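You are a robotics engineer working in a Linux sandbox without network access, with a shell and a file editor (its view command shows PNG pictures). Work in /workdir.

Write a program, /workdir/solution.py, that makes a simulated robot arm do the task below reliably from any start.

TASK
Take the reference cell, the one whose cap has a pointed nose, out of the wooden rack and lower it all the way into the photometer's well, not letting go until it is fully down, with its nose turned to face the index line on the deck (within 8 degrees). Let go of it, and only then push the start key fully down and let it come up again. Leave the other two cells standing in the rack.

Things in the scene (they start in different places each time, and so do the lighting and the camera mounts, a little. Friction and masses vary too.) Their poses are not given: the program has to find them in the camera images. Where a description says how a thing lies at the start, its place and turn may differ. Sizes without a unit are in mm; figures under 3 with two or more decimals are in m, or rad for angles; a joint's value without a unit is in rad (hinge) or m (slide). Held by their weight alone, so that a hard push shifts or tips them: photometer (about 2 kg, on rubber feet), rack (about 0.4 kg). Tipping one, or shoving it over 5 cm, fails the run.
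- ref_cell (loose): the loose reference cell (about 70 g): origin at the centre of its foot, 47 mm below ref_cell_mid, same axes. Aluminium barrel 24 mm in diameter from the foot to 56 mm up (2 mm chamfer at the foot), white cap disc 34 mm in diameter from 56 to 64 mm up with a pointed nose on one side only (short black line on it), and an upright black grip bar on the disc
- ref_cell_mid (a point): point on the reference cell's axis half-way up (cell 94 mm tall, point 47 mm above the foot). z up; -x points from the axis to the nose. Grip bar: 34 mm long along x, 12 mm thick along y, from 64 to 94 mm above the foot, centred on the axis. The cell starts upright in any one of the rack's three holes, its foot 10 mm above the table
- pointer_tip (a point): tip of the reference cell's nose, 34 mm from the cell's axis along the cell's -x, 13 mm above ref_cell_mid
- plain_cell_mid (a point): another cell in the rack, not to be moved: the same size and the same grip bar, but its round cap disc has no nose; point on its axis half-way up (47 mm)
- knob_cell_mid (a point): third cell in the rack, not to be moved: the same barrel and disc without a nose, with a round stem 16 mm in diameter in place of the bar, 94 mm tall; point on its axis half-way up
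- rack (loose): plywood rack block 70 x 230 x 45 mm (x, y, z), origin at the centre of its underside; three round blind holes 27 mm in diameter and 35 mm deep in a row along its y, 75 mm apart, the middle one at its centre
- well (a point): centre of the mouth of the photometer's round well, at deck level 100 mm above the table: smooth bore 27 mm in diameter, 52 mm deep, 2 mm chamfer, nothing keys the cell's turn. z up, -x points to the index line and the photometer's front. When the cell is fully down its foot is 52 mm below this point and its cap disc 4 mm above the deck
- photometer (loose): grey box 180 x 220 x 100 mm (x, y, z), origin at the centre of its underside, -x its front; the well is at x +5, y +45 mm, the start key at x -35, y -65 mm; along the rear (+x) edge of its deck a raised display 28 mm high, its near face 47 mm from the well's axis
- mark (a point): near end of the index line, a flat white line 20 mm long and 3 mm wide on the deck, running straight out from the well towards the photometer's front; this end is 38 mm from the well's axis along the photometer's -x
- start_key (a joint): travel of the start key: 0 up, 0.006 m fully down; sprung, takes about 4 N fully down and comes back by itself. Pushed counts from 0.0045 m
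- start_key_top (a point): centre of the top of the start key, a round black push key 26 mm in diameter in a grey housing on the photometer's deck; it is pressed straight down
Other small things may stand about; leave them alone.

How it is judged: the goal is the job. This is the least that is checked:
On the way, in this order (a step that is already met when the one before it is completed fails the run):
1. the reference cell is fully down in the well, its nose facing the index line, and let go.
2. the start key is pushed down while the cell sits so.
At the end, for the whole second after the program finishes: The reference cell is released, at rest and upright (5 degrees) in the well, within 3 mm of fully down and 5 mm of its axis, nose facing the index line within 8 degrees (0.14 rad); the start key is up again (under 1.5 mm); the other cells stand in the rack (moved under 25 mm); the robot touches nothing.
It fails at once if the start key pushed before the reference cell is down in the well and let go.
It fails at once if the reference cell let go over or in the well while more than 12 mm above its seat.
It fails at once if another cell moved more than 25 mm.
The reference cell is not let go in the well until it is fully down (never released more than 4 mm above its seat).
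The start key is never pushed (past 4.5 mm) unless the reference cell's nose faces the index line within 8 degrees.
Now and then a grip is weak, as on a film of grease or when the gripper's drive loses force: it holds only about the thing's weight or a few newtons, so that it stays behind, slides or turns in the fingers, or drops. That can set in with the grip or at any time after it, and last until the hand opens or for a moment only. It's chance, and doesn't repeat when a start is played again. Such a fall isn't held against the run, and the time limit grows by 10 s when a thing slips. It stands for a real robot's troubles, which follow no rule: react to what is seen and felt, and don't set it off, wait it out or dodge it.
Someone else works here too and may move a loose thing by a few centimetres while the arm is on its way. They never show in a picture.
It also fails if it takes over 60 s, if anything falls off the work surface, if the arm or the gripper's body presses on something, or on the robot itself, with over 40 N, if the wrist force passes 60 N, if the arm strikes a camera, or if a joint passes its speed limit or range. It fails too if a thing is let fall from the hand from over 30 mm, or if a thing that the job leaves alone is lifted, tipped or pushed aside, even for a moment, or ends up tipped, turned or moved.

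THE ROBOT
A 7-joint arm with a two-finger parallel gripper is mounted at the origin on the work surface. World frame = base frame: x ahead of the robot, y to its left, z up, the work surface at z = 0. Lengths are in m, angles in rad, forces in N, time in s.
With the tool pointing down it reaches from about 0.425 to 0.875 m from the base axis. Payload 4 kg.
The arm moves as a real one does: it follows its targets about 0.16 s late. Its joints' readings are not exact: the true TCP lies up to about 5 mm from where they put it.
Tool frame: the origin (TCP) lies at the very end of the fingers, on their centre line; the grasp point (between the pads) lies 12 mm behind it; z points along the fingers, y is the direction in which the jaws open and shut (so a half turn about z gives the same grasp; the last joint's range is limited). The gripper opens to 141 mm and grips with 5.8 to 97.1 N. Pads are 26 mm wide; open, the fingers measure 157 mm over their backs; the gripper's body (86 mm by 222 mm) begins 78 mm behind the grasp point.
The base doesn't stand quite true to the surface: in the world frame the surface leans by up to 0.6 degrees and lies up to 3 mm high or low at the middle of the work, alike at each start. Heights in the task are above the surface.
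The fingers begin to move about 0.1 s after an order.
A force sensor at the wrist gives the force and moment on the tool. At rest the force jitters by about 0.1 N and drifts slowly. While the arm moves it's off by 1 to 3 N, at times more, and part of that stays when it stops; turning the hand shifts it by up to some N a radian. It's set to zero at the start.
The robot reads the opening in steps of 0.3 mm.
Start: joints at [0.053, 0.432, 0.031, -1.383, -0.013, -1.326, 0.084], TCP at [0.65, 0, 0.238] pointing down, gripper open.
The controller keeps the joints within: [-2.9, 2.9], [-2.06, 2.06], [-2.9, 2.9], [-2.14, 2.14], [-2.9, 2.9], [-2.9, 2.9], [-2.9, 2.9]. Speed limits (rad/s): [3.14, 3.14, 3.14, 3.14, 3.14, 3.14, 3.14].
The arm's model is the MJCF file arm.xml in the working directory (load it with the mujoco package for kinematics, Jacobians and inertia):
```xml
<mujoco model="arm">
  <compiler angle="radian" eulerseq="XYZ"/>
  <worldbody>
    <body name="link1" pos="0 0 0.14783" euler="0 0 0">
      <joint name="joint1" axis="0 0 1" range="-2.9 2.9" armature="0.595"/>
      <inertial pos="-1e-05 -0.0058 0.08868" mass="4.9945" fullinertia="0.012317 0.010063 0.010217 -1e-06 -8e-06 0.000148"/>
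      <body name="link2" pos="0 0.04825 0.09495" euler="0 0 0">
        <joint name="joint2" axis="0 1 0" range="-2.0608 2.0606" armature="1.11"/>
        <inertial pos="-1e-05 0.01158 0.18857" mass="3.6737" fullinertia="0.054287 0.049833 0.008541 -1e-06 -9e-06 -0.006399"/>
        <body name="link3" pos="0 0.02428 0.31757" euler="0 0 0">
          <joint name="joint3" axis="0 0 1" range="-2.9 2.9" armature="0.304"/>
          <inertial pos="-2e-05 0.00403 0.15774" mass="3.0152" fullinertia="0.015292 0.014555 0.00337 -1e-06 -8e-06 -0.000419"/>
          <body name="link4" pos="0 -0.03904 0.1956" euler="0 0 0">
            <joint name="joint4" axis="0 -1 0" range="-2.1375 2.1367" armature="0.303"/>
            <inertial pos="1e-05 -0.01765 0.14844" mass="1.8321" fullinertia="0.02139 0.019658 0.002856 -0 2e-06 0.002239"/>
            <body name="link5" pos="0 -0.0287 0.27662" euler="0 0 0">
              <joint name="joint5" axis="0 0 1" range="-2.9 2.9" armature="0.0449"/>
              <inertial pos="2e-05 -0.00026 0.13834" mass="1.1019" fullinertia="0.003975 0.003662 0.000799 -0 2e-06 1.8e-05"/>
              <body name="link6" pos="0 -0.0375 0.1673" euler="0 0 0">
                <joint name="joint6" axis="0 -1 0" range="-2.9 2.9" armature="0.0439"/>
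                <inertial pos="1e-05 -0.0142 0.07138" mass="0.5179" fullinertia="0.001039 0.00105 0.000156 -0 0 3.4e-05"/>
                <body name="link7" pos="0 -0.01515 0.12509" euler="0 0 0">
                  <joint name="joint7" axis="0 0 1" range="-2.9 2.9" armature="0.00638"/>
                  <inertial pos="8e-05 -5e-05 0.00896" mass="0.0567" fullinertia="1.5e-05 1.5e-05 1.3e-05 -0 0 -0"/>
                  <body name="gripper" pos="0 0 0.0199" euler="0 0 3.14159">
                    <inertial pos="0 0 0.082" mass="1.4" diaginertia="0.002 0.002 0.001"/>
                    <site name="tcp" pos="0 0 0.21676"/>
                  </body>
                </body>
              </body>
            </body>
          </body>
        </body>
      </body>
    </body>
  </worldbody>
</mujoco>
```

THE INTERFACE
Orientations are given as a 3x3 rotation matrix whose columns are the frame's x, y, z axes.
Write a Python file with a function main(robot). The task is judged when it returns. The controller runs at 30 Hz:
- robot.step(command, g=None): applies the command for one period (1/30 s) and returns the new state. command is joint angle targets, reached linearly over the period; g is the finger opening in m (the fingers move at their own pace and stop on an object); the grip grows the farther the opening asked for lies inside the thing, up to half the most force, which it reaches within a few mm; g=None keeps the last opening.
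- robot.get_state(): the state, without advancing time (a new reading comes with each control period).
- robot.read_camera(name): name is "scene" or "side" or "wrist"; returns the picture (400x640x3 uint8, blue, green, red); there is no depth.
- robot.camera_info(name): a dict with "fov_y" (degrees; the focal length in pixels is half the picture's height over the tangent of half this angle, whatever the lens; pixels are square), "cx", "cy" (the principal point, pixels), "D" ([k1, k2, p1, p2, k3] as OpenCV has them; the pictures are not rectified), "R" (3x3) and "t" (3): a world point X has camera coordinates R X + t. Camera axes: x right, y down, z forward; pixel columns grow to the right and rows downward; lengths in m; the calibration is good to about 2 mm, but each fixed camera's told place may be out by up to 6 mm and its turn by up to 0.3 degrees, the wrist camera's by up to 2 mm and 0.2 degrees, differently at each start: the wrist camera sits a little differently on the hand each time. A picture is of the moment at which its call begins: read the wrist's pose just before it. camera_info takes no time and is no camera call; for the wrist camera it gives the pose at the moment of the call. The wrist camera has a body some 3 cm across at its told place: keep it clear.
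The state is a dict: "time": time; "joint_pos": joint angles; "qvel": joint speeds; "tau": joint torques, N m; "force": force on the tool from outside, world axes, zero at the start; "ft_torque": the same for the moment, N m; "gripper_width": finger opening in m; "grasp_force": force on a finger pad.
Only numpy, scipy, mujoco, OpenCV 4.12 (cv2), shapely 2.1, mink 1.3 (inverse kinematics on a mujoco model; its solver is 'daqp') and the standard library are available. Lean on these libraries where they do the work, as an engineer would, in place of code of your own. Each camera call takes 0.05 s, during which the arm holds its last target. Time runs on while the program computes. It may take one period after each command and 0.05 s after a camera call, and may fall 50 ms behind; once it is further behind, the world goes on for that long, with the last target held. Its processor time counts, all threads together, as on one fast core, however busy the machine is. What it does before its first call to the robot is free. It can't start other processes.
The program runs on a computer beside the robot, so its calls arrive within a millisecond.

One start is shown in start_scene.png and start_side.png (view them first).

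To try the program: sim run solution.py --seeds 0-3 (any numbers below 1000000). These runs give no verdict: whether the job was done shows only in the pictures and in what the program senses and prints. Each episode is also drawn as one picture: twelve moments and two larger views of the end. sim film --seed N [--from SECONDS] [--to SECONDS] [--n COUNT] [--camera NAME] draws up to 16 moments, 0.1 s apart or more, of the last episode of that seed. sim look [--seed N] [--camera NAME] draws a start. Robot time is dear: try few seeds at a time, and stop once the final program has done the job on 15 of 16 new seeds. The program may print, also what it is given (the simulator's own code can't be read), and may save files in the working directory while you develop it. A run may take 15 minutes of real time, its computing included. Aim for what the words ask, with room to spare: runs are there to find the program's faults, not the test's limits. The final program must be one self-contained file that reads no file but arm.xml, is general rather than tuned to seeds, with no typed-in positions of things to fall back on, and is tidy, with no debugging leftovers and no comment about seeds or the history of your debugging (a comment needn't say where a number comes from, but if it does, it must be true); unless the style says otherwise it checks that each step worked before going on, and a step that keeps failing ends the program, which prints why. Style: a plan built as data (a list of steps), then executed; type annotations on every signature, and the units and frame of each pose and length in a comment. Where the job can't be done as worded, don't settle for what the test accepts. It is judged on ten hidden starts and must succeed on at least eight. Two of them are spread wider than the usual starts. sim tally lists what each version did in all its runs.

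```bash
cd /workdir; ls -la; cat arm.xml | head -5; sim --help; nproc
```

View /workdir/start_scene.png

View /workdir/start_side.png

```text
total 676
drwxr-xr-x  3 agent agent   4096 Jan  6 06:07 .
drwxr-xr-x 23 root  root    4096 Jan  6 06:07 ..
-rw-r--r--  1 agent agent   2415 Jan  1  1970 arm.xml
drwxr-xr-x  2 agent agent   4096 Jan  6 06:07 pics
-rw-r--r--  1 agent agent 349957 Jan  1  1970 start_scene.png
-rw-r--r--  1 agent agent 323365 Jan  1  1970 start_side.png
<mujoco model="arm">
  <compiler angle="radian" eulerseq="XYZ"/>
  <worldbody>
    <body name="link1" pos="0 0 0.14783" euler="0 0 0">
      <joint name="joint1" axis="0 0 1" range="-2.9 2.9" armature="0.595"/>
usage: sim [-h] {run,look,film,tally} ...

positional arguments:
  {run,look,film,tally}

options:
  -h, --help            show this help message and exit
4
```

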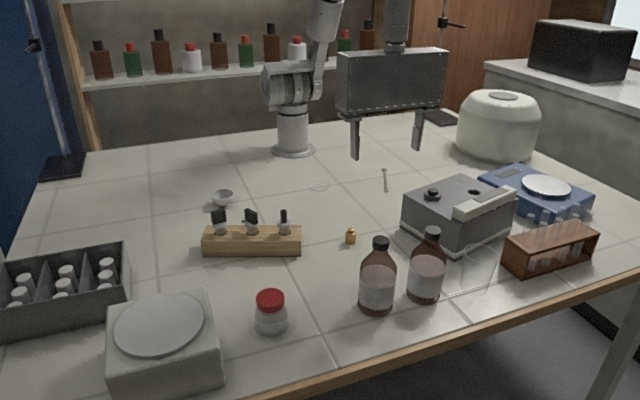

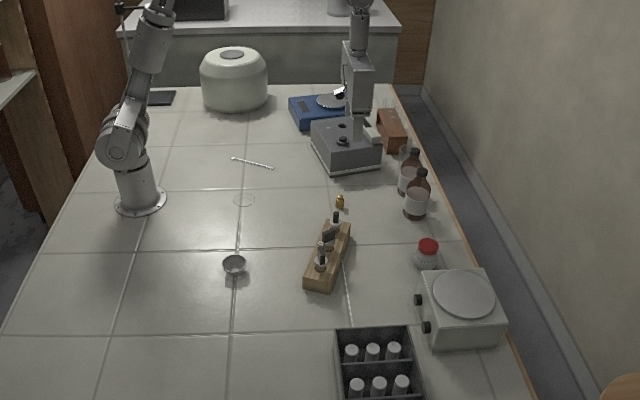

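```bash
cd /workdir; for c in run look film tally; do sim $c --help; done; ls pics; sim look --seed 1 --camera wrist; sim look --seed 2; python -c "import cv2,mujoco,scipy;print(cv2.__version__,mujoco.__version__,scipy.__version__)"; python -c "import matplotlib"
```

```text
usage: sim run [-h] [--seeds SEEDS] [--film] program

positional arguments:
  program

options:
  -h, --help     show this help message and exit
  --seeds SEEDS
  --film
usage: sim look [-h] [--seed SEED] [--camera CAMERA]

options:
  -h, --help       show this help message and exit
  --seed SEED
  --camera CAMERA
usage: sim film [-h] [--seed SEED] [--from START] [--to STOP] [--n N]
                [--camera CAMERA]

options:
  -h, --help       show this help message and exit
  --seed SEED
  --from START
  --to STOP
  --n N
  --camera CAMERA
usage: sim tally [-h] [program]

positional arguments:
  program

options:
  -h, --help  show this help message and exit
picture: /workdir/pics/look_1.png
picture: /workdir/pics/look_2.png
4.12.0 3.10.0 1.16.1
Traceback (most recent call last):
  File "<string>", line 1, in <module>
    import matplotlib
ModuleNotFoundError: No module named 'matplotlib'
```

View /workdir/pics/look_1.png

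View /workdir/pics/look_2.png

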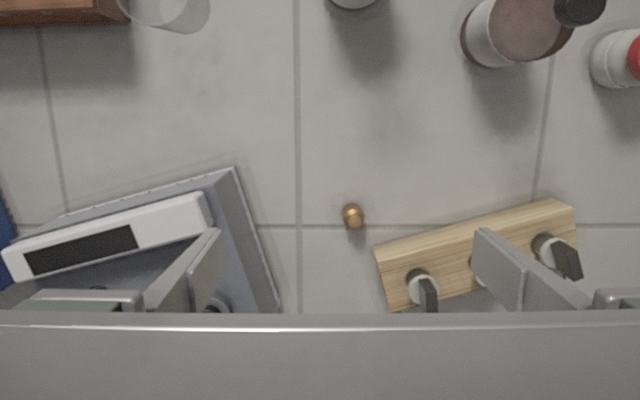

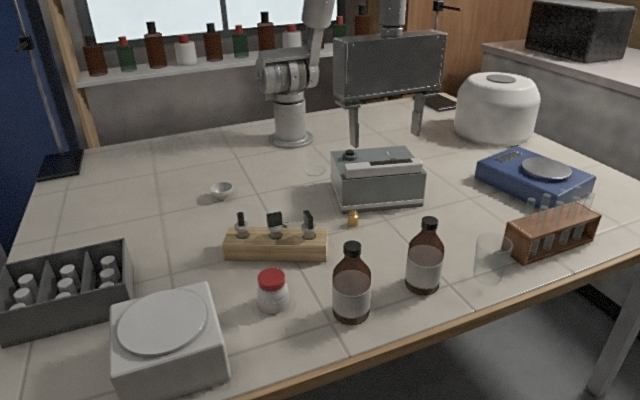

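```bash
cd /workdir; mkdir -p dev; for s in 3 4 5 6 7 8 9 10 11; do sim look --seed $s >/dev/null; done
python -c "
import cv2,numpy as np
im=[cv2.imread(f'pics/look_{s}.png') for s in range(3,12)]
cv2.imwrite('dev/m.png',np.vstack([np.hstack(im[i*3:i*3+3]) for i in range(3)]))"
cat > dev/probe.py <<'E'
import numpy as np, mujoco, cv2, os
np.set_printoptions(precision=4,suppress=True)
def main(robot):
    m=mujoco.MjModel.from_xml_path('arm.xml');d=mujoco.MjData(m)
    s=robot.get_state();print(s, os.getcwd())
    d.qpos[:]=s['joint_pos'];mujoco.mj_kinematics(m,d)
    p=d.site_xpos[0];R=d.site_xmat[0].reshape(3,3);print(p,R)
    for n in ['scene','side','wrist']:
        c=robot.camera_info(n);print(n,c)
        Rc=np.array(c['R']);C=-Rc.T@np.array(c['t']);print('C',C)
    print('in tool',R.T@(C-p),R.T@Rc.T)
E
sim run dev/probe.py --seeds 0
```

View /workdir/dev/m.png

```text
seed 0: ran (1.3 s)
  peaks (forces smoothed over 0.04 s; joint_speed as a share of its limit): {'wrist_N': 0.33, 'joint_speed': 0.0}
  printed:
    {'time': 0.0, 'joint_pos': array([ 0.0559,  0.4325,  0.0341, -1.3834, -0.0099, -1.3261,  0.086 ]), 'qvel': array([ 0.0067, -0.0007, -0.0008,  0.0003, -0.0005,  0.0017, -0.0002]), 'tau': array([ -0.2167, -43.8655,  -2.0884,  18.861 ,  -1.2233,  -0.0699,
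             0.0105]), 'force': array([0., 0., 0.]), 'ft_torque': array([-0.0038, -0.0025, -0.0058]), 'grasp_force': 0.0, 'gripper_width': 0.140526} /workdir
    [0.65   0.0051 0.2381] [[ 1.      0.0032 -0.0006]
     [ 0.0033 -1.      0.0047]
     [-0.0006 -0.0047 -1.    ]]
    scene {'fov_y': 49.706019474902874, 'cx': 315.71016829301686, 'cy': 191.60853348881943, 'D': array([-0.0653,  0.    ,  0.    ,  0.    ,  0.    ]), 'R': array([[ 0.3786,  0.9255,  0.0102],
           [ 0.4609, -0.179 , -0.8692],
           [-0.8026,  0.3338, -0.4943]]), 't': array([-0.1101, -0.1806,  1.557 ])}
    C [ 1.3746 -0.4501  0.6138]
    side {'fov_y': 46.42922257916734, 'cx': 313.5495343225343, 'cy': 195.62519940694176, 'D': array([-0.1338,  0.    ,  0.    ,  0.    ,  0.    ]), 'R': array([[ 0.995 , -0.0995,  0.0062],
           [-0.0537, -0.5871, -0.8077],
           [ 0.084 ,  0.8034, -0.5895]]), 't': array([-0.5469,  0.041 ,  1.3935])}
    C [ 0.4293 -1.1499  0.858 ]
    wrist {'fov_y': 56.24171867886358, 'cx': 318.6757702071754, 'cy': 196.71393333169232, 'D': array([-0.0508,  0.    ,  0.    ,  0.    ,  0.    ]), 'R': array([[ 0.0036, -1.    , -0.005 ],
           [-0.9656, -0.0048,  0.2598],
           [-0.2598,  0.0039, -0.9656]]), 't': array([0.0218, 0.5949, 0.6102])}
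    C [0.7329 0.0223 0.4347]
    in tool [ 0.0829 -0.0178 -0.1966] [[ 0.0003 -0.9658 -0.2592]
     [ 1.      0.0004 -0.0002]
     [ 0.0003 -0.2592  0.9658]]
1 run
```

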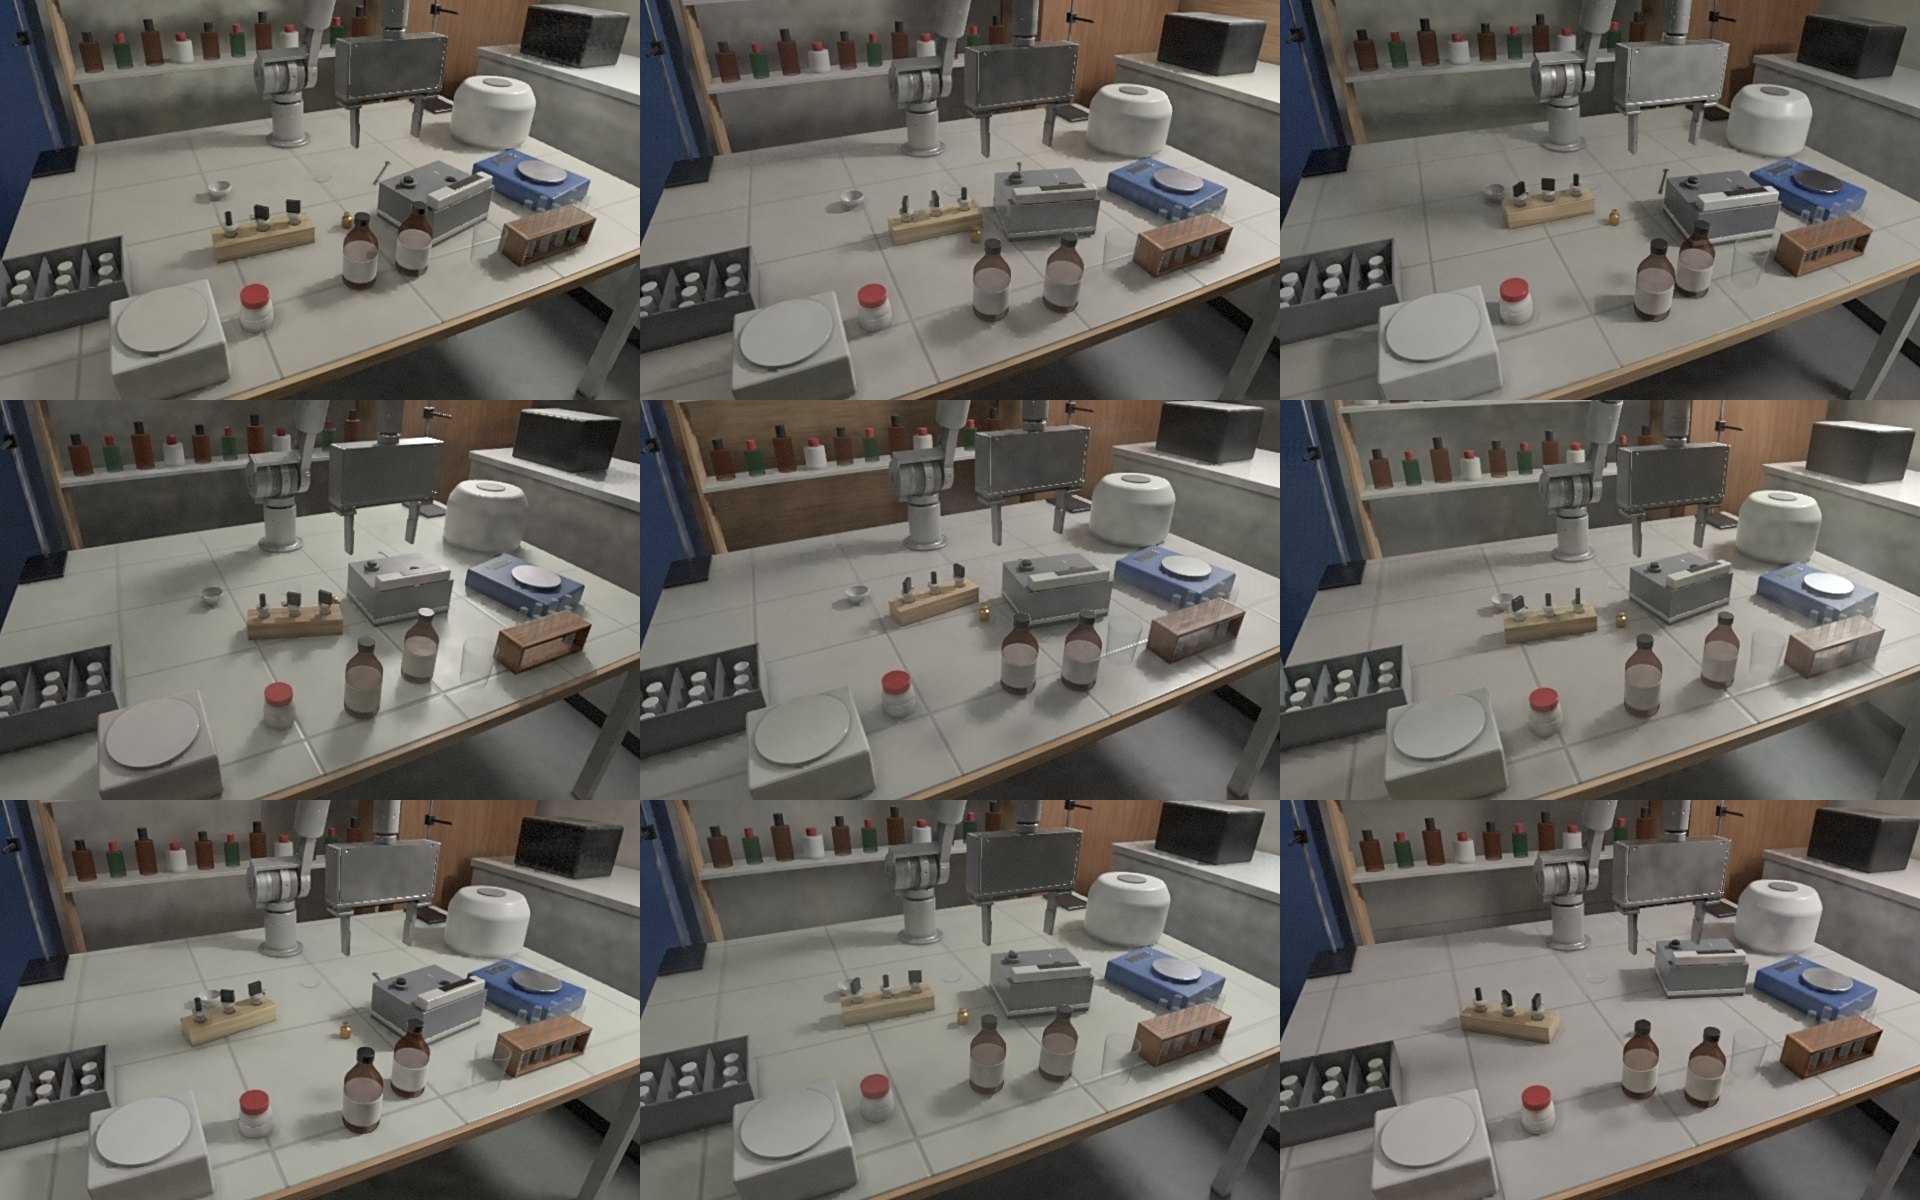

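```bash
cd /workdir; mkdir -p dev/d; cat > dev/probe2.py <<'E'
import numpy as np, mujoco, cv2, os, mink, pickle, time
np.set_printoptions(precision=4,suppress=True)
m=mujoco.MjModel.from_xml_path('arm.xml')
cfg=mink.Configuration(m)
ft=mink.FrameTask('tcp','site',1.0,1.0); pt=mink.PostureTask(m,1e-2)
Q0=np.array([0.053, 0.432, 0.031, -1.383, -0.013, -1.326, 0.084]);pt.set_target(Q0)
lim=[mink.ConfigurationLimit(m)]
def Rd(y): c,s=np.cos(y),np.sin(y); return np.array([[c,s,0],[s,-c,0],[0,0,-1.]])
def ik(p,y,q):
    cfg.update(q); ft.set_target(mink.SE3.from_rotation_and_translation(mink.SO3.from_matrix(Rd(y)),np.array(p)))
    for i in range(30):
        cfg.integrate_inplace(mink.solve_ik(cfg,[ft],1.0,'daqp',damping=1e-3,limits=lim),1.0)
        if np.linalg.norm(ft.compute_error(cfg))<1e-5:break
    return cfg.q.copy()
def main(robot):
    q=np.array(robot.get_state()['joint_pos']); out=[]; log=[]
    def snap(n):
        s=robot.get_state();c=robot.camera_info(n);im=robot.read_camera(n);out.append(dict(n=n,s=s,c=c,im=im));return im,c
    def go(p,y,T,g=None):
        nonlocal q
        q1=ik(p,y,q);N=int(T*30)
        for i in range(1,N+13):
            u=min(i/N,1);u=u**3*(10-15*u+6*u*u);qc=q+(q1-q)*u;log.append((qc,robot.step(qc,g)))
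        q=q1
    snap('scene');snap('side')
    go([.66,0,.40],0,1.0);im,c=snap('wrist')
    hsv=cv2.cvtColor(cv2.blur(im,(3,3)),cv2.COLOR_BGR2HSV)
    k=cv2.inRange(hsv,(14,60,70),(30,170,255));k=cv2.morphologyEx(k,cv2.MORPH_CLOSE,np.ones((9,9)))
    n,l,st,ce=cv2.connectedComponentsWithStats(k);i=1+np.argmax(st[1:,4])
    f=200/np.tan(np.radians(c['fov_y']/2));d=c['R'].T@np.array([(ce[i,0]-c['cx'])/f,(ce[i,1]-c['cy'])/f,1]);C=-c['R'].T@c['t'];P=C+d*(.04-C[2])/d[2];print(P)
    go([P[0]-.02,P[1],.19],0,1.3);snap('wrist')
    go([P[0],P[1],.13],0,.7,.05);snap('wrist')
    go([.6,.2,.26],0,1.3,.14);snap('wrist')
    go([.6,.2,.18],0,.7);snap('wrist')
    pickle.dump((out,log),open(f'dev/d/p{time.time():.2f}.pkl','wb'))
E
sim run dev/probe2.py --seeds 0-5; ls dev/d
python -c "
import cv2,numpy as np,pickle,glob
r=[]
for f in sorted(glob.glob('dev/d/p*.pkl')):
    o,_=pickle.load(open(f,'rb'));r.append(np.hstack([o[i]['im'] for i in (2,3,5)]))
cv2.imwrite('dev/m.png',np.vstack(r[:3]));cv2.imwrite('dev/m2.png',np.vstack(r[3:]))"
```

View /workdir/dev/m.png

View /workdir/dev/m2.png

```text
seed 0: ran (8.65 s)
  peaks (forces smoothed over 0.04 s; joint_speed as a share of its limit): {'wrist_N': 3.03, 'joint_speed': 0.33}
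  printed:
    [ 0.5002 -0.1653  0.04  ]
seed 1: ran (8.65 s)
  peaks (forces smoothed over 0.04 s; joint_speed as a share of its limit): {'wrist_N': 3.48, 'joint_speed': 0.29}
  printed:
    [ 0.5587 -0.1553  0.04  ]
seed 2: ran (8.65 s)
  peaks (forces smoothed over 0.04 s; joint_speed as a share of its limit): {'wrist_N': 3.47, 'joint_speed': 0.32}
  printed:
    [ 0.628 -0.225  0.04 ]
seed 3: ran (8.65 s)
  peaks (forces smoothed over 0.04 s; joint_speed as a share of its limit): {'wrist_N': 3.69, 'joint_speed': 0.33}; upsets: ['photometer was moved 25 mm at 5.2 s']
  printed:
    [ 0.5966 -0.2383  0.04  ]
seed 4: ran (8.65 s)
  peaks (forces smoothed over 0.04 s; joint_speed as a share of its limit): {'wrist_N': 3.22, 'joint_speed': 0.32}
  printed:
    [ 0.5384 -0.1215  0.04  ]
seed 5: ran (8.65 s)
  peaks (forces smoothed over 0.04 s; joint_speed as a share of its limit): {'wrist_N': 3.45, 'joint_speed': 0.35}
  printed:
    [ 0.4646 -0.1577  0.04  ]
seed 0 drawn, picture: /workdir/pics/film_7_0.png
seed 1 drawn, picture: /workdir/pics/film_7_1.png
seed 2 drawn, picture: /workdir/pics/film_7_2.png
seed 3 drawn, picture: /workdir/pics/film_7_3.png
seed 4 drawn, picture: /workdir/pics/film_7_4.png
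seed 5 drawn, picture: /workdir/pics/film_7_5.png
6 run
p1799215801.63.pkl
p1799215802.40.pkl
p1799215802.41.pkl
p1799215802.93.pkl
p1799215809.90.pkl
p1799215812.26.pkl
```

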